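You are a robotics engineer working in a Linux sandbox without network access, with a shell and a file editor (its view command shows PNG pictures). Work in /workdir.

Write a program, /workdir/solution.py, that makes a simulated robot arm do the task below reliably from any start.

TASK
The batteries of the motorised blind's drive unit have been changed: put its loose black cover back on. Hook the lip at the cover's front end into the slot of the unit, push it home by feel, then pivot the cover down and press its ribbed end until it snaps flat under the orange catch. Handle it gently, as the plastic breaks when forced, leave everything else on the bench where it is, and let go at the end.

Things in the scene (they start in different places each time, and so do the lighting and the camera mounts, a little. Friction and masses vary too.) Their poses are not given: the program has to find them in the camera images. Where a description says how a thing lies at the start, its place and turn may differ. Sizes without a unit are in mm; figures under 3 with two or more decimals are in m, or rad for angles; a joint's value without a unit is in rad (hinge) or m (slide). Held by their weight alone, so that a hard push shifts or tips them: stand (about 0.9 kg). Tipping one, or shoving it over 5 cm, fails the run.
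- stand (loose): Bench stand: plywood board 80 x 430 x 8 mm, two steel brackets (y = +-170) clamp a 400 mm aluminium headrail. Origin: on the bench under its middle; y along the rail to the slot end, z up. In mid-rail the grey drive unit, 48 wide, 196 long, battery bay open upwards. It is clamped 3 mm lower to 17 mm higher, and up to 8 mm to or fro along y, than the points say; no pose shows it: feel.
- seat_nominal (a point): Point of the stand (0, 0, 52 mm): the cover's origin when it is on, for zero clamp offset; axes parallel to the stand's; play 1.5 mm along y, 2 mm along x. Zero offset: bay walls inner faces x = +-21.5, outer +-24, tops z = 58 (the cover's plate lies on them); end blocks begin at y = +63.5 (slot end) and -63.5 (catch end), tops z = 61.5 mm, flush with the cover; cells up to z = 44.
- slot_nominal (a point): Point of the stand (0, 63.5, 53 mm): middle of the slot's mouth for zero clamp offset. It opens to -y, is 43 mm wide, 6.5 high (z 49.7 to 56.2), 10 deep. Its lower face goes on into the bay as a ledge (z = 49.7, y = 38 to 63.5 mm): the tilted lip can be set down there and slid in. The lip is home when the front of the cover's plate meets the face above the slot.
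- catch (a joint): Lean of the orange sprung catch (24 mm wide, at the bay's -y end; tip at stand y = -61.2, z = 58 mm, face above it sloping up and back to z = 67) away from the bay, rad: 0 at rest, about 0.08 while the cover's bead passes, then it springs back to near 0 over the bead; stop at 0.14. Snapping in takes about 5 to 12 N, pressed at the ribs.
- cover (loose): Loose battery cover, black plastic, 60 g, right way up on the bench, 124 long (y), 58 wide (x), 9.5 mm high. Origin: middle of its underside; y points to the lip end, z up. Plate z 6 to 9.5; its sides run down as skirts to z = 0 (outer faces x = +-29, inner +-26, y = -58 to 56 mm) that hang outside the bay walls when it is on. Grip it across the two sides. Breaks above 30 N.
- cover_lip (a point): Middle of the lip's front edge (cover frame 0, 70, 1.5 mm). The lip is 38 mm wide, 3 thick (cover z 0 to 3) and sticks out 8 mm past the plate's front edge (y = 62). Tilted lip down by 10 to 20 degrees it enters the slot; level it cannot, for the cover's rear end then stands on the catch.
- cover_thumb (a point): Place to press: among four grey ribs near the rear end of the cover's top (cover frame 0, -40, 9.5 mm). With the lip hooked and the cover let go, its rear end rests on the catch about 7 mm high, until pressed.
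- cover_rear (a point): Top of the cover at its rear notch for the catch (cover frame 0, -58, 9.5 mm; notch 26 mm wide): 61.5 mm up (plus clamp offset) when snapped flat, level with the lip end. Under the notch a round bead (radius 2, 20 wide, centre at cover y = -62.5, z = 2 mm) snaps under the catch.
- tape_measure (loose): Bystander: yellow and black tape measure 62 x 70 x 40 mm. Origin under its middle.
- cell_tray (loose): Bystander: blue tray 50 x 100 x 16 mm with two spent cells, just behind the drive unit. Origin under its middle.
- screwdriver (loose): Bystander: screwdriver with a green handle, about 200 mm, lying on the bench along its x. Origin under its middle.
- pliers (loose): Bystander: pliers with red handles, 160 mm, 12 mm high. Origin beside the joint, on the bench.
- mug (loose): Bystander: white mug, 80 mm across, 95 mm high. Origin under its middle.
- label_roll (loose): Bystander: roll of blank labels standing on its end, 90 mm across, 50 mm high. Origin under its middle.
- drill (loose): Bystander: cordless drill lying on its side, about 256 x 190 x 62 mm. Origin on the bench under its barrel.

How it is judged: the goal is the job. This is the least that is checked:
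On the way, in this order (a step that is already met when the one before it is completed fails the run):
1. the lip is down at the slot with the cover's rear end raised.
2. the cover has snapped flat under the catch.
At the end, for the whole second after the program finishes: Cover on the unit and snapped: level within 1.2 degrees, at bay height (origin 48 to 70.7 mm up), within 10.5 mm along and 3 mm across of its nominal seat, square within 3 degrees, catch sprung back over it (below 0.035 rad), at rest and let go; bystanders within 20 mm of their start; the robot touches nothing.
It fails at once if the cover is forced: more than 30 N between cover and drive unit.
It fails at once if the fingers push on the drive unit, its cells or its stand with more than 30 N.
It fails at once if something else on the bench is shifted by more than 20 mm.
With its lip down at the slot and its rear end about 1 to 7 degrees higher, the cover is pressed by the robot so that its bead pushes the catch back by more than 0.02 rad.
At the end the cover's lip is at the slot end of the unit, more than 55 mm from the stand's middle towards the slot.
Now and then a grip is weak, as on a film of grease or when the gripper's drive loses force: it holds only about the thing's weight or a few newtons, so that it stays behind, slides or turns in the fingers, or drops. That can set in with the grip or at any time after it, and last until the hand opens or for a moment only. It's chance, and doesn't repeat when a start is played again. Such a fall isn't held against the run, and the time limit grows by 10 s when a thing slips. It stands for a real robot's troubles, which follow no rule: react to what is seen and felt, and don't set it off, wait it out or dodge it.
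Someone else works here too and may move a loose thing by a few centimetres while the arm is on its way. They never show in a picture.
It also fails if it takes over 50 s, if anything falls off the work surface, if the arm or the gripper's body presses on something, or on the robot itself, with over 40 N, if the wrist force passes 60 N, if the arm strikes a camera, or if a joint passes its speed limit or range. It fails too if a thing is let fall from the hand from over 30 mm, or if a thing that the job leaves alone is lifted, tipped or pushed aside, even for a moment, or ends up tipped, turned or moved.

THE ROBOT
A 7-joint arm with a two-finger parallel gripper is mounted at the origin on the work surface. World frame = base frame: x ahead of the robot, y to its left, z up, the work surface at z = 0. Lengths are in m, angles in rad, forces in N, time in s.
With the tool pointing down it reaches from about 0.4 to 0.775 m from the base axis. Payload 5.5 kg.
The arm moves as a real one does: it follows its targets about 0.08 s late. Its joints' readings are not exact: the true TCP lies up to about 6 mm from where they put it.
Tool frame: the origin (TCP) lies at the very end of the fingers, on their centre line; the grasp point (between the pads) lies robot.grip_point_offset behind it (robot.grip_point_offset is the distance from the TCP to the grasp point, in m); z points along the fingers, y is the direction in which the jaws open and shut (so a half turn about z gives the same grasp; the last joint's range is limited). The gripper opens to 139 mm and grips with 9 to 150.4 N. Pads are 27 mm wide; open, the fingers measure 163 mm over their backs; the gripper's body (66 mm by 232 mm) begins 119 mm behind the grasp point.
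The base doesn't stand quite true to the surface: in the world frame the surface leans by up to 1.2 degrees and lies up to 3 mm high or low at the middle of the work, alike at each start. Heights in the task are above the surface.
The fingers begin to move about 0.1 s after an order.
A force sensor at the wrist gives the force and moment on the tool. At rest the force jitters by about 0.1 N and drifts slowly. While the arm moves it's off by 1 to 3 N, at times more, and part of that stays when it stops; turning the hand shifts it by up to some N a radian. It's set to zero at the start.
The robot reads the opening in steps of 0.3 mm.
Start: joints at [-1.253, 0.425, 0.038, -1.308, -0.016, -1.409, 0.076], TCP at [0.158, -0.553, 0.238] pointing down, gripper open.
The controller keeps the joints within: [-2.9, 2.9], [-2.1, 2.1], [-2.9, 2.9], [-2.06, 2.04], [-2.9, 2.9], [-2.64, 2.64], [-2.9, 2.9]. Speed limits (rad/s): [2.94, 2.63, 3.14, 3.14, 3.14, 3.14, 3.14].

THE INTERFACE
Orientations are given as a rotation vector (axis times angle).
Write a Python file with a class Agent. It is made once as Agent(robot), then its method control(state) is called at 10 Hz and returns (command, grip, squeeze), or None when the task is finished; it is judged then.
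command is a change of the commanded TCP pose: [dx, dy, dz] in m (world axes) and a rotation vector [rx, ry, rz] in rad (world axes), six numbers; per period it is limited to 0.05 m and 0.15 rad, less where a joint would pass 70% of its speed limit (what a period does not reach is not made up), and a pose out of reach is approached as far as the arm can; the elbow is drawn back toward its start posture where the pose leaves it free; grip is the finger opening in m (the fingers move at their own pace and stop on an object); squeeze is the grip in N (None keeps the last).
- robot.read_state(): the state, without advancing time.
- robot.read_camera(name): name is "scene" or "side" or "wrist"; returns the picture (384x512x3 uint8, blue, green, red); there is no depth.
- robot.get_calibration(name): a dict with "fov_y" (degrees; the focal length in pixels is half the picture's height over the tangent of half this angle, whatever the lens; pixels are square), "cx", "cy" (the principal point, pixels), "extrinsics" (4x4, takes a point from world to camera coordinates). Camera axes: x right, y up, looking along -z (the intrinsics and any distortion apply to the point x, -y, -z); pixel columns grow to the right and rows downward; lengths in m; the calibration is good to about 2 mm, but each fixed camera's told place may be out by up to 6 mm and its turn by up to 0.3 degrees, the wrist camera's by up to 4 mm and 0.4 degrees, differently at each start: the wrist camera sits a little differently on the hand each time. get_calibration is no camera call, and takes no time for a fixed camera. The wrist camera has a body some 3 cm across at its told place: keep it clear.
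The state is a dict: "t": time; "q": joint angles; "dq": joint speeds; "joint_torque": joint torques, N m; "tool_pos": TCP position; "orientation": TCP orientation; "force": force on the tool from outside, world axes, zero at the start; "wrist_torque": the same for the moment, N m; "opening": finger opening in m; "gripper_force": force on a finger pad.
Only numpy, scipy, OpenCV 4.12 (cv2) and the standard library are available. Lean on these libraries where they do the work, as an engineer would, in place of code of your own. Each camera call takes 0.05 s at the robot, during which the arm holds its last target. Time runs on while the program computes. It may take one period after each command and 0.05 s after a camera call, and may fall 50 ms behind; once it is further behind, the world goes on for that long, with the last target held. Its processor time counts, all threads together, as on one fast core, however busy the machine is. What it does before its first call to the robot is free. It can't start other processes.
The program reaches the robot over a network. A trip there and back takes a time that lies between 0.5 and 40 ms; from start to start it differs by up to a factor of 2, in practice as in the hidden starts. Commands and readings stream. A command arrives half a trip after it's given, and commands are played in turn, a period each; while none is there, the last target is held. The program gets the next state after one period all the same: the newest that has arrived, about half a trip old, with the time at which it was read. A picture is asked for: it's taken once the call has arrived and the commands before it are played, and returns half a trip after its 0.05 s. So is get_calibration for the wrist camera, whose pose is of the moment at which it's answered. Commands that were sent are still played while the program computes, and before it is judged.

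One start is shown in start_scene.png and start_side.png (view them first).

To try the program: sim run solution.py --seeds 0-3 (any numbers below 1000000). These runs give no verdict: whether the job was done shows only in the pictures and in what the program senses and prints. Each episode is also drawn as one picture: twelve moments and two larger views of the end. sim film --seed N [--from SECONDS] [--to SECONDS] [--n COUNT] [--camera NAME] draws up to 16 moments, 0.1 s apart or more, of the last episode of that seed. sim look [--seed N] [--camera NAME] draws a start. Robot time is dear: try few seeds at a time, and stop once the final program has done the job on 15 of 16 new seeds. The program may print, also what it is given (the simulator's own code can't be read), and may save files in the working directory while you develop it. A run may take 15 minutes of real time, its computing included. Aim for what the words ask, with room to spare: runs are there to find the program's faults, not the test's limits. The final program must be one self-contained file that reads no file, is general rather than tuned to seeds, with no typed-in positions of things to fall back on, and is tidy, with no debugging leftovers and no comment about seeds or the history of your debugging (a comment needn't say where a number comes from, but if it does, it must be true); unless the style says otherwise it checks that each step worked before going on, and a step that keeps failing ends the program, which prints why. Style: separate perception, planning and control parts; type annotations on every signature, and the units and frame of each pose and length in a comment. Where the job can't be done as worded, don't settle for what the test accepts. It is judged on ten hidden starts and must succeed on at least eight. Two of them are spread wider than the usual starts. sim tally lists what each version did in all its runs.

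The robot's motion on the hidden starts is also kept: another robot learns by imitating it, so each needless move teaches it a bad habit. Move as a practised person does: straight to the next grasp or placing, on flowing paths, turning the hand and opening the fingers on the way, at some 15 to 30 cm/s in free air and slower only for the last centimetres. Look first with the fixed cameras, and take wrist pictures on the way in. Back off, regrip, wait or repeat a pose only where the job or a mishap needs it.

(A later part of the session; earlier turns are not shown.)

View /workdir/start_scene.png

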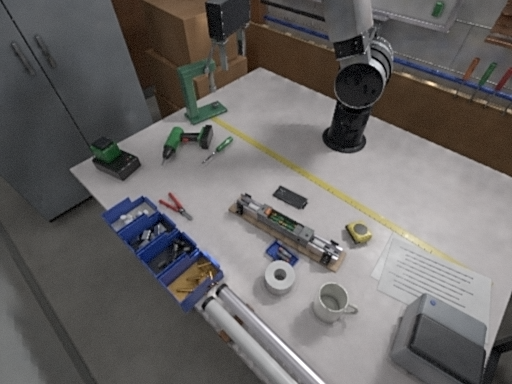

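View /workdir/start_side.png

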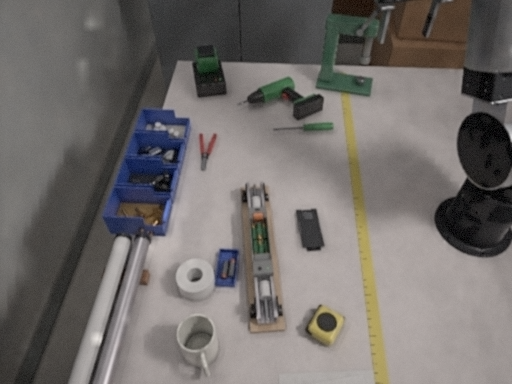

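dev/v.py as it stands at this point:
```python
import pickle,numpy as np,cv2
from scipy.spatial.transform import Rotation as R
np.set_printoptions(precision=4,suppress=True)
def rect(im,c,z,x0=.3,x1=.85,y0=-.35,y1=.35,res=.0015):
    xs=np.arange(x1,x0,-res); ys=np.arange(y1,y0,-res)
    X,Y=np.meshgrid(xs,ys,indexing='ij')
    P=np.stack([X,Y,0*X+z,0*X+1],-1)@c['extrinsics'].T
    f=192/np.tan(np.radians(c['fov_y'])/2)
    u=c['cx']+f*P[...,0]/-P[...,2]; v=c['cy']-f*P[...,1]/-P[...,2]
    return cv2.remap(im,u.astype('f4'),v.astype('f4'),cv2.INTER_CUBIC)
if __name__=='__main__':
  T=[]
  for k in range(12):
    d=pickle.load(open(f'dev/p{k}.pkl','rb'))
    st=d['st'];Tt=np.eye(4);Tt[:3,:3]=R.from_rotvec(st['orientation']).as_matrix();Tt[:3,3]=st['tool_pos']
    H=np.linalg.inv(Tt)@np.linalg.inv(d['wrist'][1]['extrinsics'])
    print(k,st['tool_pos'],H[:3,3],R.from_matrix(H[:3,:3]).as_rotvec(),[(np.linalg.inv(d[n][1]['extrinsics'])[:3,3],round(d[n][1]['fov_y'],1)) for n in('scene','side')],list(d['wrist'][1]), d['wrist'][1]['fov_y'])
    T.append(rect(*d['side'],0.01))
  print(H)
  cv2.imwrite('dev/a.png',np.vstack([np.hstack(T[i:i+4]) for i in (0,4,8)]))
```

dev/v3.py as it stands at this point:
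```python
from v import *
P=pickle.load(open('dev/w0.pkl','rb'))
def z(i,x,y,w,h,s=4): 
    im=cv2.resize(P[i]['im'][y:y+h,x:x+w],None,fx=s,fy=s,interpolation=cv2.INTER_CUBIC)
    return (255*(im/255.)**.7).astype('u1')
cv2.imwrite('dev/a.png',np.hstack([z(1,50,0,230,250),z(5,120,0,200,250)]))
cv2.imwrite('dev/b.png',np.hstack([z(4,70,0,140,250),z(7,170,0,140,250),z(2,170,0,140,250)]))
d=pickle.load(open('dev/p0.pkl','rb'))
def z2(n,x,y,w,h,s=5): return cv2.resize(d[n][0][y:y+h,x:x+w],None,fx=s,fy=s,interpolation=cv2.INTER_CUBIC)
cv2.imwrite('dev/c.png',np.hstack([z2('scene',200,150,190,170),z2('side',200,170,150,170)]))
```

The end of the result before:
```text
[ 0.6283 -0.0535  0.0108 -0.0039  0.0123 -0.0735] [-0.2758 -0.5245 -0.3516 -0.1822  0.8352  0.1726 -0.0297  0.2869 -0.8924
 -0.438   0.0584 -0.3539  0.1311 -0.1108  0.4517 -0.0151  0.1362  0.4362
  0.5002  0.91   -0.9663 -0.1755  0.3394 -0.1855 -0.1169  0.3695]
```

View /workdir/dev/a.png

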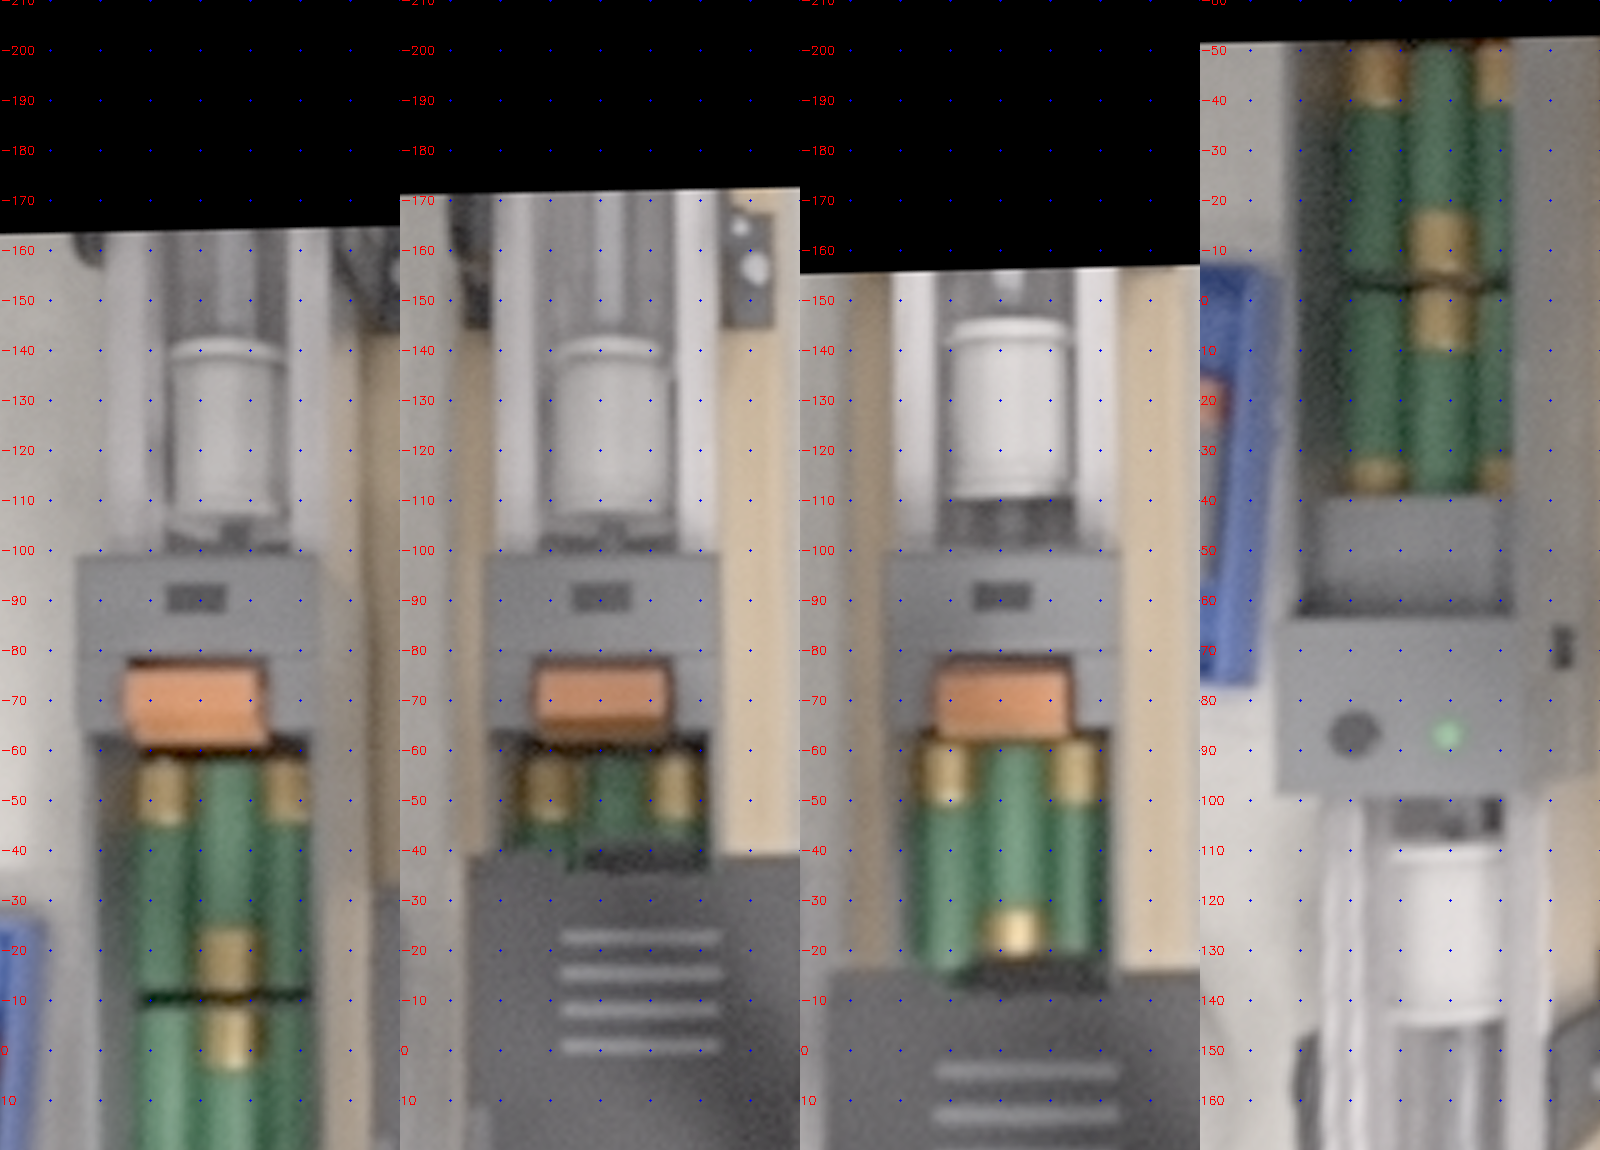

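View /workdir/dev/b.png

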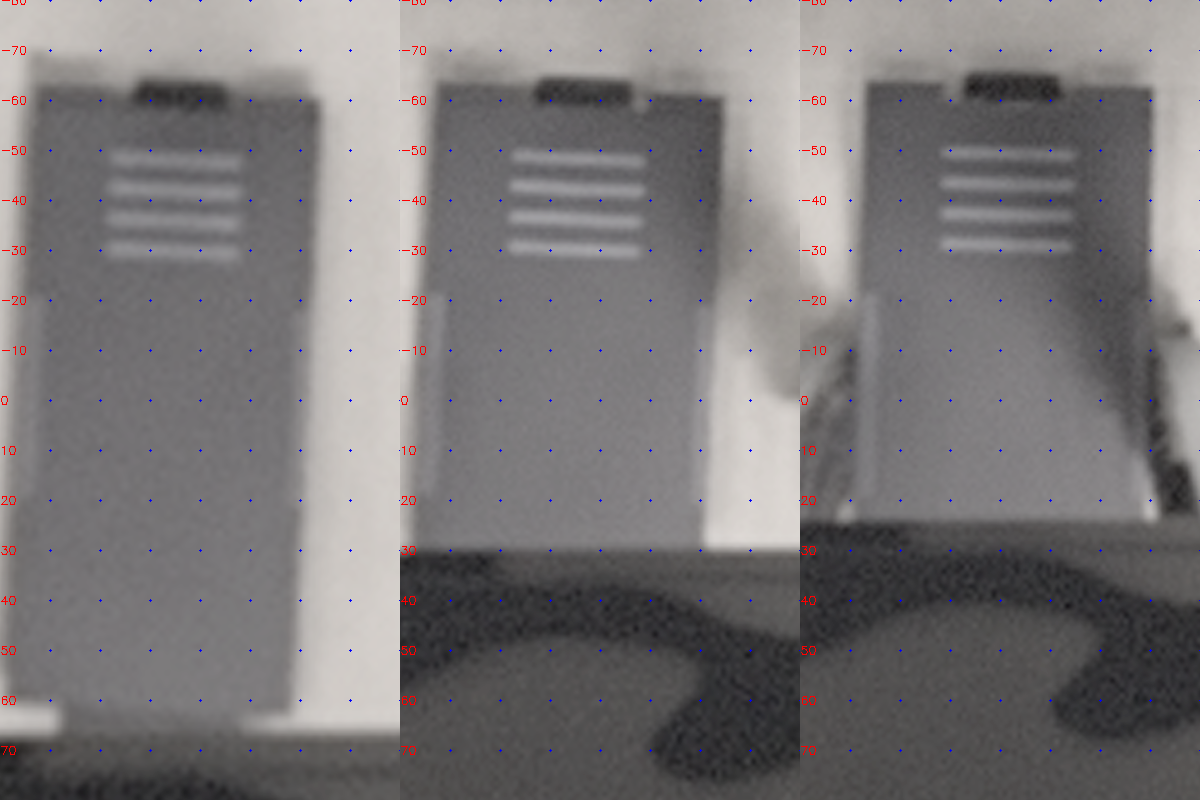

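```bash
cd /workdir; cat > solution.py <<'E'
"""Put the battery cover back on the blind's drive unit: pick, hook, pivot, press.

Units are m, rad, N and s unless a name or comment says mm or px.
A `Pose` is a 4x4 matrix from a body's frame to the world, unless stated otherwise.
Frames:
  cover  origin in the middle of its underside, y to the lip, z up.
  unit   the frame the cover has when it is on (so it includes the clamp offset).
  hand   origin at the TCP, x across the jaws, y away from the wrist camera, z up the
         fingers: parallel to the frame of a cover that is held.
"""
from __future__ import annotations

from collections import deque
from dataclasses import dataclass
from typing import Any, Generator, Optional, Sequence

import cv2
import numpy as np
from scipy.optimize import least_squares
from scipy.spatial.transform import Rotation

cv2.setNumThreads(1)

Array = np.ndarray
Pose = np.ndarray
Steps = Generator[Array, None, Any]  # yields one command per control period

MM = 1e-3
DEG = np.pi / 180
PERIOD = 0.1  # s


class StepFailed(Exception):
    """A step did not work; it may be tried again."""


class JobFailed(Exception):
    """The job cannot go on."""


# --------------------------------------------------------------------------------------
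# Geometry
# --------------------------------------------------------------------------------------

TOOL_IN_HAND = np.array([[0.0, -1, 0], [-1, 0, 0], [0, 0, -1]])  # its own inverse


def pose(xyz: Sequence[float] = (0, 0, 0), yaw: float = 0.0, pitch: float = 0.0,
         roll: float = 0.0) -> Pose:
    """Pose from a position (m) and turns (rad) about z, then the new x, then the new y."""
    result = np.eye(4)
    result[:3, :3] = Rotation.from_euler("ZXY", [yaw, pitch, roll]).as_matrix()
    result[:3, 3] = xyz
    return result


def coordinates(frame: Pose) -> Array:
    """Inverse of `pose`: x, y, z (m), yaw, pitch, roll (rad)."""
    return np.r_[frame[:3, 3], Rotation.from_matrix(frame[:3, :3]).as_euler("ZXY")]


def transform(frame: Pose, points: Array) -> Array:
    """Points (..., 3; m) of a body's frame in its parent frame."""
    return points @ frame[:3, :3].T + frame[:3, 3]


def relative(base: Pose, other: Pose) -> Pose:
    """`other` in the frame of `base`."""
    return np.linalg.inv(base) @ other


def hand_pose(state: dict) -> Pose:
    """The hand's pose in the world as the joints read it."""
    result = pose(state["tool_pos"])
    result[:3, :3] = Rotation.from_rotvec(state["orientation"]).as_matrix() @ TOOL_IN_HAND
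    return result


def box(x: Sequence[float], y: Sequence[float], z: Sequence[float]) -> Array:
    """The eight corners of a box with these bounds."""
    return np.array([(a, b, c) for a in x for b in y for c in z], float)


# --------------------------------------------------------------------------------------
# Perception
# --------------------------------------------------------------------------------------

GREY, WARM, ORANGE, GREEN = range(4)  # colour planes of a view
BODY_ROW = 236  # px: from here down the wrist camera sees the gripper's body
WORK_AREA = (0.30, 0.85, -0.42, 0.42)  # m, world: x from, x to, y from, y to
COVER_TOP = 9.5 * MM  # cover frame
COVER_BOX = box((-29, 29), (-65, 70), (0, 9.5)) * MM  # cover frame
RIBS_MM = (-49.0, -43.0, -37.0, -31.0)  # y, cover frame
CATCH = np.array([0, -69.5, 13]) * MM  # middle of its orange top, unit frame
SEAT_HEIGHTS = (49 * MM, 69 * MM)  # lowest and highest unit origin above the bench


class View:
    """One picture, white-balanced on the bench, with the camera that took it."""

    def __init__(self, image: Array, calibration: dict, camera: Pose) -> None:
        """`camera`: pose in the world, x right, y up, looking along -z."""
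        self.camera = camera
        self.to_camera = np.diag([1.0, -1, -1, 1]) @ np.linalg.inv(camera)
        self.focal = image.shape[0] / 2 / np.tan(calibration["fov_y"] * DEG / 2)  # px
        self.centre = np.array([calibration["cx"], calibration["cy"]])  # px
        self.clear = np.ones(image.shape[:2], np.uint8)  # 0 where something is in the way
        pixels = image[::6, ::6].reshape(-1, 3)
        level = pixels.sum(axis=1)
        low, high = np.percentile(level, [70, 92])
        bench = np.median(pixels[(level >= low) & (level <= high)], axis=0)
        smooth = cv2.GaussianBlur(image.astype(np.float32), (0, 0), 0.6)
        blue, green, red = (c / float(b) for c, b in zip(cv2.split(smooth), bench))
        total = blue + green + red + 0.15
        self.planes = (total / 3, red - blue,
                       np.minimum(red - green, 2 * (green - blue)) / total,
                       (green - np.maximum(red, blue)) / total)

    def project(self, points: Array) -> Array:
        """Pixels (..., 2) of world points (..., 3; m)."""
        local = transform(self.to_camera, points)
        return self.centre + self.focal * local[..., :2] / local[..., 2:]

    def ray(self, pixel: Array) -> Array:
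        """Unit vector (world) from the camera through a pixel."""
        ray = self.to_camera[:3, :3].T @ np.r_[(pixel - self.centre) / self.focal, 1]
        return ray / np.linalg.norm(ray)

    def hide(self, corners: Array, margin: int) -> None:
        """Ignore what is behind a convex body (world points, m) and `margin` px round it."""
        hull = cv2.convexHull(self.project(corners).round().astype(np.int32))
        cv2.fillConvexPoly(self.clear, hull, 0)
        cv2.polylines(self.clear, [hull], True, 0, 2 * margin + 1)

    def sample(self, plane: int, pixels: Array) -> Array:
        """Values of a colour plane at pixels (rows, columns, 2)."""
        return cv2.remap(self.planes[plane], pixels.astype(np.float32), None,
                         cv2.INTER_LINEAR, borderMode=cv2.BORDER_REPLICATE)

    def sees(self, pixels: Array) -> Array:
        """Whether pixels (rows, columns, 2) are in the picture and not hidden."""
        return cv2.remap(self.clear, pixels.astype(np.float32), None, cv2.INTER_NEAREST) > 0

    def orange_spots(self, smallest: int) -> list[Array]:
        """Centres (px) of the orange patches of at least `smallest` pixels."""
        mask = (self.planes[ORANGE] > 0.10).astype(np.uint8) & self.clear
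        _, _, stats, centres = cv2.connectedComponentsWithStats(mask)
        return list(centres[1:][stats[1:, cv2.CC_STAT_AREA] >= smallest])


@dataclass
class EdgeModel:
    """Points along a body's visible edges, in the body's frame (m)."""
    point: Array
    along: Array  # unit vector along the edge
    outward: Array  # unit vector across it
    plane: Array  # the colour plane it shows in
    sign: Array  # +1 where that plane gets brighter outward, -1 where darker
    wall: Array  # m: depth of the wall under it, whose foot is the outline from outside
    floating: Array  # 1 where its height in the body's frame is not known

    @staticmethod
    def build(edges: Sequence[tuple]) -> EdgeModel:
        """Edges: (axis it faces, place, span, z, plane, sign, wall, floating), in mm.

        An edge that faces "x" is mirrored to both sides of the body.
        """
        rows = []
        for facing, place, span, z, plane, sign, wall, floating in edges:
            count = max(1, round((span[1] - span[0]) / 3))
            for s in np.linspace(*span, 2 * count + 1)[1::2]:
                if facing == "x":
                    frames = [((k * place, s, z), (0, 1, 0), (k, 0, 0)) for k in (-1, 1)]
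                else:
                    frames = [((s, place, z), (1, 0, 0), (0, 1 if facing == "+y" else -1, 0))]
                rows += [(np.array(p) * MM, a, o, plane, sign, wall * MM, floating)
                         for p, a, o in frames]
        return EdgeModel(*(np.array(column) for column in zip(*rows)))


COVER_EDGES = EdgeModel.build([
    ("x", 29, (-60, -22), 9.5, GREY, 1, 9.5, 0),
    ("x", 29, (22, 56), 9.5, GREY, 1, 9.5, 0),
    *[("-y", -62, span, 9.5, GREY, 1, 3.5, 0) for span in ((-28, -15), (15, 28))],
    *[("+y", 62, span, 9.5, GREY, 1, 3.5, 0) for span in ((-28, -21), (21, 28))],
    *[("-y", y - 1.2, (-11, 11), 10, GREY, -1, 0, 0) for y in RIBS_MM],
    *[("+y", y + 1.2, (-11, 11), 10, GREY, -1, 0, 0) for y in RIBS_MM],
    *[("x", 13, (y - 1, y + 1), 10, GREY, -1, 0, 0) for y in RIBS_MM],
])
UNIT_EDGES = EdgeModel.build([
    ("x", 24, (-97, -65), 9.5, GREY, 1, 0, 0),  # end block
    *[("-y", -98, span, 9.5, GREY, 1, 0, 0) for span in ((-22, -15), (15, 22))],
    ("x", 6, (-92, -87), 9.5, GREY, 1, 0, 0),  # dark patch on it
    ("-y", -92.5, (-5, 5), 9.5, GREY, 1, 0, 0),
    ("+y", -86.5, (-5, 5), 9.5, GREY, 1, 0, 0),
    ("x", 12, (-74, -65), 14, WARM, -1, 0, 0),  # catch
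    ("-y", -75.5, (-10, 10), 14, WARM, -1, 0, 0),
    ("x", 14, (-195, -102), 2, GREY, 1, 0, 0),  # inner edges of the rail's flanges
    ("x", 40, (-135, 60), -52, WARM, -1, 8, 1),  # board
])


@dataclass
class Fit:
    pose: Pose  # of the body, in the world
    support: float  # share of the edge points in view that agree with it


def find_edges(view: View, model: EdgeModel, points: Array, body: Pose,
               reach: int) -> tuple[Array, Array, Array, Array]:
    """Look up to `reach` px to either side of the model's edge points (body frame, m).

    Returns for each the edge found (px), its normal in the picture, whether it is in
    view and whether it was found.
    """
    pixel, ahead, outside = (view.project(transform(body, points + offset * MM))
                             for offset in (0, model.along, model.outward))
    tangent = (ahead - pixel) / np.linalg.norm(ahead - pixel, axis=1, keepdims=True)
    normal = tangent[:, ::-1] * (1, -1)
    normal *= np.sign(np.sum(normal * (outside - pixel), axis=1, keepdims=True))
    offsets = np.arange(-reach - 1.5, reach + 1.6, 0.5)
    line = pixel[:, None] + offsets[:, None] * normal[:, None]
    profile = sum(np.where(model.plane[:, None] == GREY, view.sample(GREY, line + side),
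                           view.sample(WARM, line + side))
                  for side in (0, 0.8 * tangent[:, None], -0.8 * tangent[:, None])) / 3
    slope = (profile[:, 4:] - profile[:, :-4]) * model.sign[:, None]
    before, middle, after = slope[:, :-2], slope[:, 1:-1], slope[:, 2:]
    offsets = offsets[3:-3]
    peaks = np.where((middle >= before) & (middle > after), middle, 0)
    best = np.argmax(peaks * np.exp(-(offsets / reach) ** 2), axis=1)
    a, b, c, strength = (v[np.arange(len(best)), best] for v in (before, middle, after, peaks))
    shift = offsets[best] + 0.25 * (a - c) / np.minimum(a - 2 * b + c, -1e-6)
    visible = view.sees(pixel[:, None])[:, 0]
    return pixel + shift[:, None] * normal, normal, visible, visible & (strength > 0.025)


def fit_edges(view: View, model: EdgeModel, guess: Pose, spread: Sequence[float],
              reaches: Sequence[int]) -> Fit:
    """Refine a body's pose (world) until its edges lie on the picture's.

    `spread`: how far the guess may be out, as x, y, z (mm), yaw, pitch, roll (degrees) in
    the body's frame. `reaches`: search distance (px) of each round.
    """
    scale = np.r_[np.array(spread[:3]) * MM, np.array(spread[3:]) * DEG, 15 * MM]
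    eye = relative(guess, view.camera)[:3, 3]
    from_outside = np.sum((eye - model.point) * model.outward, axis=1) > 0
    outline = model.point - np.outer(model.wall * from_outside, (0, 0, 1))

    def placed(x: Array) -> tuple[Pose, Array]:
        change = x * scale
        return (guess @ pose(change[:3], *change[3:6]),
                outline + np.outer(model.floating * change[6], (0, 0, 1)))

    def misses(x: Array) -> Array:
        body, points = placed(x)
        return np.sum((view.project(transform(body, points)) - edge) * normal, axis=1)

    def residuals(x: Array) -> Array:
        error = misses(x)[found] / 0.5
        return np.r_[np.sign(error) * np.sqrt(np.log1p(error ** 2)), x]

    x = np.zeros(7)
    for reach in reaches:
        body, points = placed(x)
        edge, normal, visible, found = find_edges(view, model, points, body, reach)
        if found.sum() < 20:
            return Fit(guess, 0.0)
        x = least_squares(residuals, x, ftol=2e-3, max_nfev=12).x
    return Fit(placed(x)[0], float(np.sum(found & (abs(misses(x)) < 1)) / visible.sum()))


def cover_picture(x: Array, y: Array) -> Array:
    """Brightness (bench = 1) of the cover seen from above at cover-frame x, y (mm)."""
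    body = ((abs(x) < 29) & (abs(y) < 62)) | ((abs(x) < 19) & (y > 0) & (y < 70))
    ribs = (abs(x) < 13) & (np.min([abs(y - rib) for rib in RIBS_MM], axis=0) < 1.1)
    return np.where(ribs, 0.65, np.where(body, 0.35, 1.0)).astype(np.float32)


def plane_pixels(view: View, frame: Pose, half: Sequence[float], step: float) -> Array:
    """Pixels of a grid (`step` m) on a frame's xy plane, reaching `half` m along x and y."""
    x, y = np.meshgrid(*(np.arange(-round(h / step), round(h / step) + 1) * step for h in half))
    return view.project(transform(frame, np.dstack([x, y, 0 * x])))


def find_cover_on_bench(views: Sequence[View]) -> Optional[Pose]:
    """Rough pose (world) of the cover lying on the bench, from the fixed cameras."""
    step = 3 * MM
    x0, x1, y0, y1 = WORK_AREA
    area = pose(((x0 + x1) / 2, (y0 + y1) / 2, 0.007))
    half = ((x1 - x0) / 2 + 0.06, (y1 - y0) / 2 + 0.06)
    maps = [np.clip(view.sample(GREY, plane_pixels(view, area, half, step)), 0.3, 0.85)
            for view in views]
    x, y = np.meshgrid(*[np.arange(-81.0, 82, 3)] * 2)

    def match(yaw: float, images: Sequence[Array]) -> tuple[float, tuple[int, int]]:
        u, v = x * np.cos(yaw) + y * np.sin(yaw), y * np.cos(yaw) - x * np.sin(yaw)
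        inside = cover_picture(u, v) < 1
        around = ~inside & (abs(u) < 41) & (abs(v) < 78)
        kernel = (around / around.sum() - inside / inside.sum()).astype(np.float32)
        score = sum(cv2.dilate(cv2.filter2D(image, -1, kernel), None) for image in images)
        _, best, _, at = cv2.minMaxLoc(cv2.blur(score, (3, 3)))
        return best / len(images), at

    _, at = max(match(yaw, maps) for yaw in np.arange(0, np.pi, 15 * DEG))
    patches = [cv2.getRectSubPix(image, (71, 71), at) for image in maps]
    (contrast, fine), yaw = max((match(yaw, patches), yaw)
                                for yaw in np.arange(-np.pi, np.pi, 4 * DEG))
    if contrast < 0.2:
        return None
    offset = (np.add(at, fine) - 35 - np.array(maps[0].shape[::-1]) // 2) * step
    return pose(np.r_[area[:2, 3] + offset, 0], yaw)


def match_ribs(view: View, guess: Pose, reach: float, turn: float) -> tuple[float, Pose]:
    """Best match of the cover's ribs within `reach` m and `turn` rad of a guess (world).

    Returns the correlation and the cover's pose (world).
    """
    step = 1.2 * MM
    ribs = pose((0, np.mean(RIBS_MM) * MM, COVER_TOP))
    image = view.sample(GREY, plane_pixels(view, guess @ ribs, [reach + 0.02] * 2, step))
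    x, y = np.meshgrid(*[np.arange(-31, 32) * step / MM / 2] * 2)
    best = (-1.0, guess)
    for yaw in np.linspace(-turn, turn, 2 * round(turn / (6 * DEG)) + 1):
        u, v = x * np.cos(yaw) + y * np.sin(yaw), y * np.cos(yaw) - x * np.sin(yaw)
        drawn = np.minimum(cover_picture(u, np.maximum(v + np.mean(RIBS_MM), -60)), 0.65)
        template = cv2.GaussianBlur(drawn, (0, 0), 1.8)[1::2, 1::2]
        _, score, _, at = cv2.minMaxLoc(cv2.matchTemplate(image, template, cv2.TM_CCOEFF_NORMED))
        if score > best[0]:
            offset = (np.add(at, 15) - len(image) // 2) * step
            best = (score, guess @ ribs @ pose(np.r_[offset, 0], yaw) @ np.linalg.inv(ribs))
    return best


def locate_cover(view: View, guesses: Sequence[Pose], reach: float, turn: float,
                 spread: Sequence[float]) -> Optional[Pose]:
    """Pose (world) of the cover near one of the guesses, from a wrist picture."""
    score, rough = max((match_ribs(view, guess, reach, turn) for guess in guesses),
                       key=lambda match: match[0])
    if score < 0.5:
        return None
    fit = fit_edges(view, COVER_EDGES, rough, spread, (3, 2))
    return fit.pose if fit.support > 0.6 else None


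def triangulate(views: Sequence[View], pixels: Sequence[Array]) -> tuple[Array, float]:
    """World point (m) nearest to the rays through these pixels, and their miss (m)."""
    across = [np.eye(3) - np.outer(*[view.ray(p)] * 2) for view, p in zip(views, pixels)]
    eyes = [view.camera[:3, 3] for view in views]
    point = np.linalg.solve(sum(across), sum(a @ eye for a, eye in zip(across, eyes)))
    return point, max(np.linalg.norm(a @ (point - eye)) for a, eye in zip(across, eyes))


def find_unit(views: Sequence[View]) -> Optional[Pose]:
    """Rough pose (world) of the unit from two fixed cameras.

    The catch is the orange spot next to green cells; cells and board give the heading.
    """
    yaws = np.arange(-np.pi, np.pi, 1 * DEG)
    turns = Rotation.from_euler("z", yaws[:, None]).as_matrix()

    def mean_at(plane: int, limit: float, catch: Array, xs: Sequence[float],
                ys: Sequence[float], z: float) -> Array:
        """For each heading, the plane's mean on a grid of unit x, y (mm) at world z (m)."""
        grid = np.array([(x, y, 0) for x in xs for y in ys]) * MM - CATCH * (1, 1, 0)
        points = np.einsum("aij,pj->api", turns, grid) + (catch[0], catch[1], z)
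        return np.mean([np.clip(view.sample(plane, view.project(points)), 0, limit).mean(axis=1)
                        for view in views], axis=0) / limit

    best_score, best = 0.3, None
    others = views[1].orange_spots(8)
    for spots in ((a, b) for a in views[0].orange_spots(8) for b in others):
        catch, miss = triangulate(views, spots)
        if miss > 0.012 or not 0.04 < catch[2] < 0.11:
            continue
        length = range(-200, 201, 20)
        cells = mean_at(GREEN, 0.06, catch, (-12, 0, 12), range(-45, 31, 8), catch[2] - 0.022)
        board = (mean_at(WARM, 0.2, catch, (-34, 34), length, 0.008)
                 - mean_at(WARM, 0.2, catch, (-50, 50), length, 0.008))
        index = int(np.argmax(cells + board))
        if cells[index] > 0.2 and cells[index] + board[index] > best_score:
            best_score = cells[index] + board[index]
            best = pose(catch, yaws[index]) @ pose(-CATCH)
    return best


def locate_unit(view: View, guess: Pose) -> Optional[Pose]:
    """Pose (world) of the unit from a wrist picture that shows its catch end."""
    catch, eye = transform(guess, CATCH), view.camera[:3, 3]
    rays = [view.ray(spot) for spot in view.orange_spots(90)]
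    shifts = [eye + ray * (catch[2] - eye[2]) / ray[2] - catch for ray in rays]
    for shift in sorted(shifts, key=np.linalg.norm)[:2]:
        fit = fit_edges(view, UNIT_EDGES, pose(shift) @ guess, (5, 5, 8, 3, 0.7, 0.7), (5, 3, 2))
        if fit.support > 0.6:
            return fit.pose
    return None


class Cameras:
    """Takes pictures and knows where the cameras were when it did."""

    def __init__(self, robot: Any) -> None:
        """To be made while the arm is at rest."""
        self.robot = robot
        self.calibration = {name: robot.get_calibration(name)
                            for name in ("scene", "side", "wrist")}
        wrist = np.linalg.inv(self.calibration["wrist"]["extrinsics"])
        self.mount = relative(hand_pose(robot.read_state()), wrist)  # hand frame

    def fixed(self) -> list[View]:
        return [View(self.robot.read_camera(name), self.calibration[name],
                     np.linalg.inv(self.calibration[name]["extrinsics"]))
                for name in ("scene", "side")]

    def wrist(self) -> tuple[View, Pose]:
        """A wrist picture with the gripper masked out, and the hand's pose (world) for it."""
        before = self.robot.read_state()
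        image = self.robot.read_camera("wrist")
        after = self.robot.read_state()
        share = np.clip(1 - 0.05 / max(after["t"] - before["t"], 0.05), 0, 1)
        first = hand_pose(before)
        motion = share * coordinates(relative(first, hand_pose(after)))
        hand = first @ pose(motion[:3], *motion[3:])
        view = View(image, self.calibration["wrist"], hand @ self.mount)
        view.clear[BODY_ROW:] = 0
        for side in (-1, 1):
            across = side * (before["opening"] / 2 + np.array([0, 0.012]))
            view.hide(transform(hand, box(across, (-0.0135, 0.0135), (0, 0.13))), 4)
        return view, hand


# --------------------------------------------------------------------------------------
# Planning
# --------------------------------------------------------------------------------------

TILT = 15 * DEG  # lip down, for hooking
REST_TILT = 4.5 * DEG  # the bead is just above the catch
HINGE = np.array([0, 62, 6]) * MM  # lower front edge of the plate, cover frame
HOME_Y = 62.6 * MM  # where that edge is when the tilted cover is home, unit frame
WALL_TOP = 6 * MM  # unit frame
ENTRY_GAP = 11 * MM  # the cover is set down this far short of home
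PRESS_POINT = np.array([0, -38, 10]) * MM  # on the ribs, cover frame
LOOK_HEIGHT = 0.105  # of the fingertips above the cover, for finding it
CARRY_HEIGHT = 0.12  # of the fingertips, world z; clears the stand and the bystanders


def hooking_pose(unit: Pose, short: float, above: float, tilt: float = TILT) -> Pose:
    """Pose (world) of the tilted cover, `short` m before home and `above` m over the bay."""
    return unit @ pose((0, HOME_Y - short, WALL_TOP + above), pitch=-tilt) @ pose(-HINGE)


def upright(frame: Pose) -> Pose:
    """The same place and heading (world), level."""
    return pose(frame[:3, 3], coordinates(frame)[3])


def raised(frame: Pose, height: float) -> Pose:
    """The pose moved up in the world by `height` m."""
    return pose((0, 0, height)) @ frame


def plan_path(controls: Sequence[Pose], speed: float, end_speed: float = 0.0) -> list[Pose]:
    """Hand poses (world), one per period, along the Bezier curve of these control poses.

    The hand speeds up to `speed` (m/s) and slows down to `end_speed` (m/s). It turns the
    way round that keeps the last joint within its range.
    """
    acceleration, turn_radius = 0.8, 0.25  # m/s^2; m of path that a rad of turn counts for
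    points = np.array([coordinates(control) for control in controls])
    middle = np.arctan2(points[:, 1], points[:, 0]) + np.pi / 2
    points[:, 3] = middle + (points[:, 3] - middle + np.pi) % (2 * np.pi) - np.pi
    u = np.linspace(0, 1, 120)[:, None, None]
    curve = np.repeat(points[None], len(u), axis=0)
    while curve.shape[1] > 1:
        curve = (1 - u) * curve[:, :-1] + u * curve[:, 1:]
    curve = curve[:, 0]
    change = np.diff(curve, axis=0)
    pieces = np.maximum(np.linalg.norm(change[:, :3], axis=1),
                        turn_radius * np.linalg.norm(change[:, 3:], axis=1)) + 1e-9
    done = np.cumsum(pieces) - pieces / 2
    limit = np.minimum(2 * acceleration * done,
                       2 * acceleration * (pieces.sum() - done) + end_speed ** 2)
    times = np.r_[0, np.cumsum(pieces / np.minimum(np.sqrt(limit), speed))]
    ticks = np.linspace(0, times[-1], int(np.ceil(times[-1] / PERIOD)) + 1)[1:]
    path = np.array([np.interp(ticks, times, column) for column in curve.T]).T
    return [pose(row[:3], *row[3:]) for row in path]


# --------------------------------------------------------------------------------------
# Control
# --------------------------------------------------------------------------------------

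FREE_SPEED = 0.28  # m/s
NEAR_SPEED = 0.15  # m/s
OPEN, HOLD, SHUT = 0.078, 0.045, 0.0  # finger openings, m
COVER_WIDTH = 0.058
SQUEEZE = 20.0  # N


class Arm:
    """Moves the hand along paths and by feel. Its methods yield one command per period."""

    def __init__(self, state: dict) -> None:
        self.state = state
        self.target = hand_pose(state)  # commanded pose, world
        self.grip = state["opening"]
        self.holding = False
        self.forces: deque[Array] = deque([state["force"]], maxlen=3)

    def update(self, state: dict) -> None:
        self.state = state
        self.forces.append(state["force"])

    @property
    def hand(self) -> Pose:
        """Measured pose, world."""
        return hand_pose(self.state)

    def steady_force(self) -> Array:
        """The last readings' median (N, world), to tell contact from the sensor's offset."""
        return np.median(self.forces, axis=0)

    def step(self, goal: Pose) -> Steps:
        """Command a hand pose (world) for one period."""
        turn = Rotation.from_matrix(goal[:3, :3] @ self.target[:3, :3].T).as_rotvec()
        command = np.r_[goal[:3, 3] - self.target[:3, 3], turn]
        self.target = goal
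        yield command
        if self.holding and self.state["opening"] < COVER_WIDTH - 0.005:
            self.holding = False
            raise StepFailed("the cover slipped out of the fingers")

    def shift(self, offset: Array) -> Steps:
        """Move by `offset` (m, world) in one period."""
        yield from self.step(pose(offset) @ self.target)

    def wait(self, periods: int) -> Steps:
        for _ in range(periods):
            yield from self.step(self.target)

    def move(self, controls: Sequence[Pose], speed: float, end_speed: float = 0.0) -> Steps:
        """Move on a curve that is pulled toward the control poses and ends at the last."""
        for goal in plan_path([self.target, *controls], speed, end_speed):
            yield from self.step(goal)

    def feel(self, direction: Array, stride: float, distance: float, force: float,
             offset: Optional[Array] = None) -> Steps:
        """Creep along `direction` (world) by `stride` m a period, for at most `distance` m.

        Returns whether `force` N resisted. Without the sensor's `offset` (N, world) it
        feels for a rise over the last readings, which suits hard things.
        """
        for count in range(int(np.ceil(distance / stride))):
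            zero = self.steady_force() if offset is None else offset
            yield from self.shift(direction * stride)
            if (zero - self.state["force"]) @ direction > force + 3 * (count < 2):
                return True
        return False

    def set_fingers(self, opening: float) -> Steps:
        """Move the fingers to `opening` m and wait until they are there or grip."""
        self.grip = opening
        for count in range(12):
            yield from self.wait(1)
            gripping = count > 1 and self.state["gripper_force"] > 0.5
            if gripping or abs(self.state["opening"] - opening) < 0.003:
                return


class Job:
    """The task from start to end, each step checked before the next."""

    def __init__(self, arm: Arm, cameras: Cameras) -> None:
        self.arm = arm
        self.cameras = cameras
        self.unit = np.eye(4)  # world
        self.cover = np.eye(4)  # world, where it last lay
        self.held = np.eye(4)  # the cover in the hand frame

    def run(self) -> Steps:
        views = self.cameras.fixed()
        unit, cover = find_unit(views), find_cover_on_bench(views)
        if unit is None or cover is None:
            raise JobFailed("the fixed cameras do not show both the unit and the cover")
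        self.unit, self.cover = unit, cover
        yield from self.reach_for_cover()
        yield from self.pick()
        yield from self.carry()
        yield from self.hook()
        yield from self.pivot()
        yield from self.press()
        yield from self.arm.move([raised(self.arm.target, 0.06)], NEAR_SPEED)

    def reach_for_cover(self) -> Steps:
        arm = self.arm
        arm.grip = OPEN
        look = raised(self.cover, LOOK_HEIGHT)
        level = raised(look, max(0.0, arm.target[2, 3] - look[2, 3]))
        yield from arm.move([level, look], FREE_SPEED, 0.08)
        view, _ = self.cameras.wrist()
        cover = locate_cover(view, [self.cover], 0.07, 24 * DEG, (5, 5, 6, 5, 0.7, 0.7))
        if cover is None:
            raise StepFailed("the cover is not where it was expected")
        self.cover = cover

    def pick(self) -> Steps:
        arm = self.arm
        grasp = upright(self.cover)
        yield from arm.move([raised(grasp, 0.05), raised(grasp, 0.008)], FREE_SPEED)
        if not (yield from arm.feel(np.array([0, 0, -1.0]), 0.7 * MM, 0.018, 2.5)):
            raise StepFailed("the fingers did not find the bench")
        bench = arm.hand[2, 3]
        arm.grip = HOLD
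        yield from arm.shift(np.array([0, 0, bench + 0.5 * MM - arm.target[2, 3]]))
        yield from arm.set_fingers(HOLD)
        if abs(arm.state["opening"] - COVER_WIDTH) > 0.003:
            raise StepFailed("the fingers did not close on the cover's sides")
        view, hand = self.cameras.wrist()
        seen = locate_cover(view, [raised(hand, bench - hand[2, 3])], 0.012, 0,
                            (5, 5, 5, 1, 0.5, 0.3))
        if seen is None:
            raise StepFailed("the cover is not seen in the fingers")
        self.held = relative(hand, seen)
        error = np.array([-self.held[0, 3], 0, bench - seen[2, 3]])
        self.cameras.mount = pose(error) @ self.cameras.mount
        self.held = pose(error) @ self.held
        arm.holding = True

    def hand_for(self, cover: Pose) -> Pose:
        """The hand pose (world) that puts the held cover at this pose (world)."""
        return cover @ np.linalg.inv(self.held)

    def carry(self) -> Steps:
        arm = self.arm
        over = self.hand_for(hooking_pose(self.unit, -0.008, 0.032))
        top = raised(arm.target, max(CARRY_HEIGHT, over[2, 3] + 0.01) - arm.target[2, 3])
        yield from arm.move([top, top, over], FREE_SPEED)
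        yield from arm.wait(1)
        view, hand = self.cameras.wrist()
        seen = locate_cover(view, [hand @ self.held], 0.02, 0, (0.5, 5, 1.5, 0.3, 8, 0.3))
        if seen is None:
            raise StepFailed("the cover has moved in the fingers")
        view.hide(transform(seen, COVER_BOX), 3)
        unit = locate_unit(view, self.unit)
        if unit is None:
            raise StepFailed("the unit is not seen under the hand")
        self.unit = unit

    def hook(self) -> Steps:
        arm = self.arm
        ahead, up = self.unit[:3, 1], self.unit[:3, 2]
        yield from arm.move([self.hand_for(hooking_pose(self.unit, ENTRY_GAP, above))
                             for above in (0.018, 0.006)], NEAR_SPEED)
        yield from arm.feel(-up, 0.7 * MM, 2 * MM, 2)
        zero = arm.steady_force()
        yield from arm.feel(-up, 0.6 * MM, 9 * MM, 1.5, zero)
        yield from arm.feel(ahead, 1.5 * MM, ENTRY_GAP - 4 * MM, 3, zero)
        yield from arm.feel(ahead, 0.5 * MM, 7 * MM, 3, zero)

    def pivot(self) -> Steps:
        arm = self.arm
        start = arm.target
        hinge = start @ self.held @ pose(HINGE)
        for angle in np.linspace(0, TILT - REST_TILT, 9)[1:]:
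            yield from arm.step(hinge @ pose(pitch=angle) @ relative(hinge, start))
        self.cover = arm.hand @ self.held
        arm.holding = False
        yield from arm.set_fingers(0.07)

    def press(self) -> Steps:
        arm = self.arm
        ribs = upright(self.cover @ pose(PRESS_POINT))
        yield from arm.move([raised(arm.target, 0.02)], NEAR_SPEED)
        view, _ = self.cameras.wrist()
        locate_cover(view, [self.cover], 0.02, 6 * DEG, (3, 5, 3, 3, 2, 1))
        locate_unit(view, self.unit)
        arm.grip = SHUT
        yield from arm.move([raised(ribs, 0.02), raised(ribs, 0.004)], 0.07)
        yield from arm.feel(np.array([0, 0, -1.0]), 0.7 * MM, 2 * MM, 2)
        zero = arm.steady_force()
        yield from arm.feel(np.array([0, 0, -1.0]), 0.4 * MM, 16 * MM, 14, zero)


class Agent:
    def __init__(self, robot: Any) -> None:
        self.arm = Arm(robot.read_state())
        self.job = Job(self.arm, Cameras(robot))
        self.steps = self.job.run()

    def control(self, state: dict) -> Optional[tuple[Array, float, float]]:
        self.arm.update(state)
        try:
            return next(self.steps), self.arm.grip, SQUEEZE
        except StopIteration:
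            return None
        except (JobFailed, StepFailed) as failure:
            print(f"Stopped: {failure}")
            return None
E
cat > dev/t1.py <<'E'
import sys,pickle,time; sys.path.insert(0,'/workdir')
from solution import *
np.set_printoptions(precision=4,suppress=True)
T=[]
for k in range(12):
    d=pickle.load(open(f'dev/p{k}.pkl','rb'))
    t=time.process_time()
    V=[View(d[n][0],d[n][1],np.linalg.inv(d[n][1]['extrinsics'])) for n in('scene','side')]
    t1=time.process_time();u=find_unit(V);t2=time.process_time();c=find_cover_on_bench(V);t3=time.process_time()
    print(k,None if u is None else coordinates(u)[:4],None if c is None else coordinates(c)[:4],np.array([t1-t,t2-t1,t3-t2]))
P=pickle.load(open('dev/w0.pkl','rb'))
for i,g,f in [(1,pose((.5,.15,0),0),0),(2,pose((.5,.15,0),0),0),(6,pose((.625,-.05,.06),-.06),1),(7,pose((.625,-.05,.06),-.06),1),(8,pose((.625,-.05,.06),-.06),1)]:
    p=P[i];v=View(p['im'],p['c'],np.linalg.inv(p['c']['extrinsics']));v.clear[BODY_ROW:]=0
    t=time.process_time()
    if f:
        h=hand_pose(p['st']);c=locate_cover(v,[h],.02,0,(5,5,5,1,.5,.3));print('held',coordinates(relative(h,c)));v.hide(transform(c,COVER_BOX),3)
    r=locate_unit(v,g) if f else locate_cover(v,[g],.07,.4,(5,5,6,5,.7,.7))
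    print(i,None if r is None else coordinates(r),time.process_time()-t)
E
python3 dev/t1.py
```

```text
0 None [ 0.497   0.144   0.     -0.1396] [0.0179 0.0083 0.1963]
1 [0.6182 0.0568 0.0399 0.1745] [ 0.482  -0.087   0.     -0.2793] [0.0101 0.0076 0.1933]
2 [ 0.6509 -0.0189  0.06   -0.1745] [ 0.491   0.039   0.     -0.3491] [0.0035 0.0061 0.1973]
3 [0.5328 0.0578 0.0489 0.0349] [ 0.419  -0.105   0.     -0.2793] [0.0036 0.006  0.1965]
4 None [ 0.548   0.057   0.     -0.0698] [0.0035 0.0018 0.1954]
5 [ 0.587   0.092   0.0631 -0.0873] [ 0.461  -0.003   0.      0.1396] [0.0049 0.0116 0.1927]
6 [ 0.6752 -0.0697  0.039   0.1396] [ 0.548   0.162   0.     -0.1396] [0.0044 0.0069 0.1913]
7 None [ 0.734   0.024   0.     -3.0718] [0.0034 0.0039 0.193 ]
8 [ 0.669  -0.0003  0.0706  0.1396] [ 0.467   0.051   0.     -0.0698] [0.0038 0.0056 0.1972]
9 [ 0.6373 -0.0464  0.0429  0.1222] [0.512  0.219  0.     0.3491] [0.004  0.007  0.1942]
10 None [ 0.512  -0.021   0.      0.5585] [0.0036 0.0042 0.1944]
11 None [0.677 0.021 0.    0.   ] [0.0047 0.0021 0.1963]
1 [ 0.5079  0.1468  0.014  -0.1003 -0.001  -0.0025] 0.011823421999999972
2 [ 0.5072  0.1465  0.0111 -0.1005 -0.0031 -0.0046] 0.011736244000000173
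held [-0.0005 -0.0004 -0.0011 -0.0178  0.0001  0.0002]
6 [ 0.6279 -0.0533  0.0691 -0.0726 -0.0159 -0.0213] 0.01910039199999991
held [-0.0003 -0.0002 -0.0028 -0.0236  0.0018  0.0007]
7 [ 0.6282 -0.0522  0.0669 -0.0729 -0.0078 -0.0175] 0.02045721399999989
held [-0.0007 -0.0002 -0.0016 -0.0146 -0.0012  0.0003]
8 [ 0.6277 -0.0548  0.0708 -0.0706 -0.0016 -0.0183] 0.01726630899999959
```

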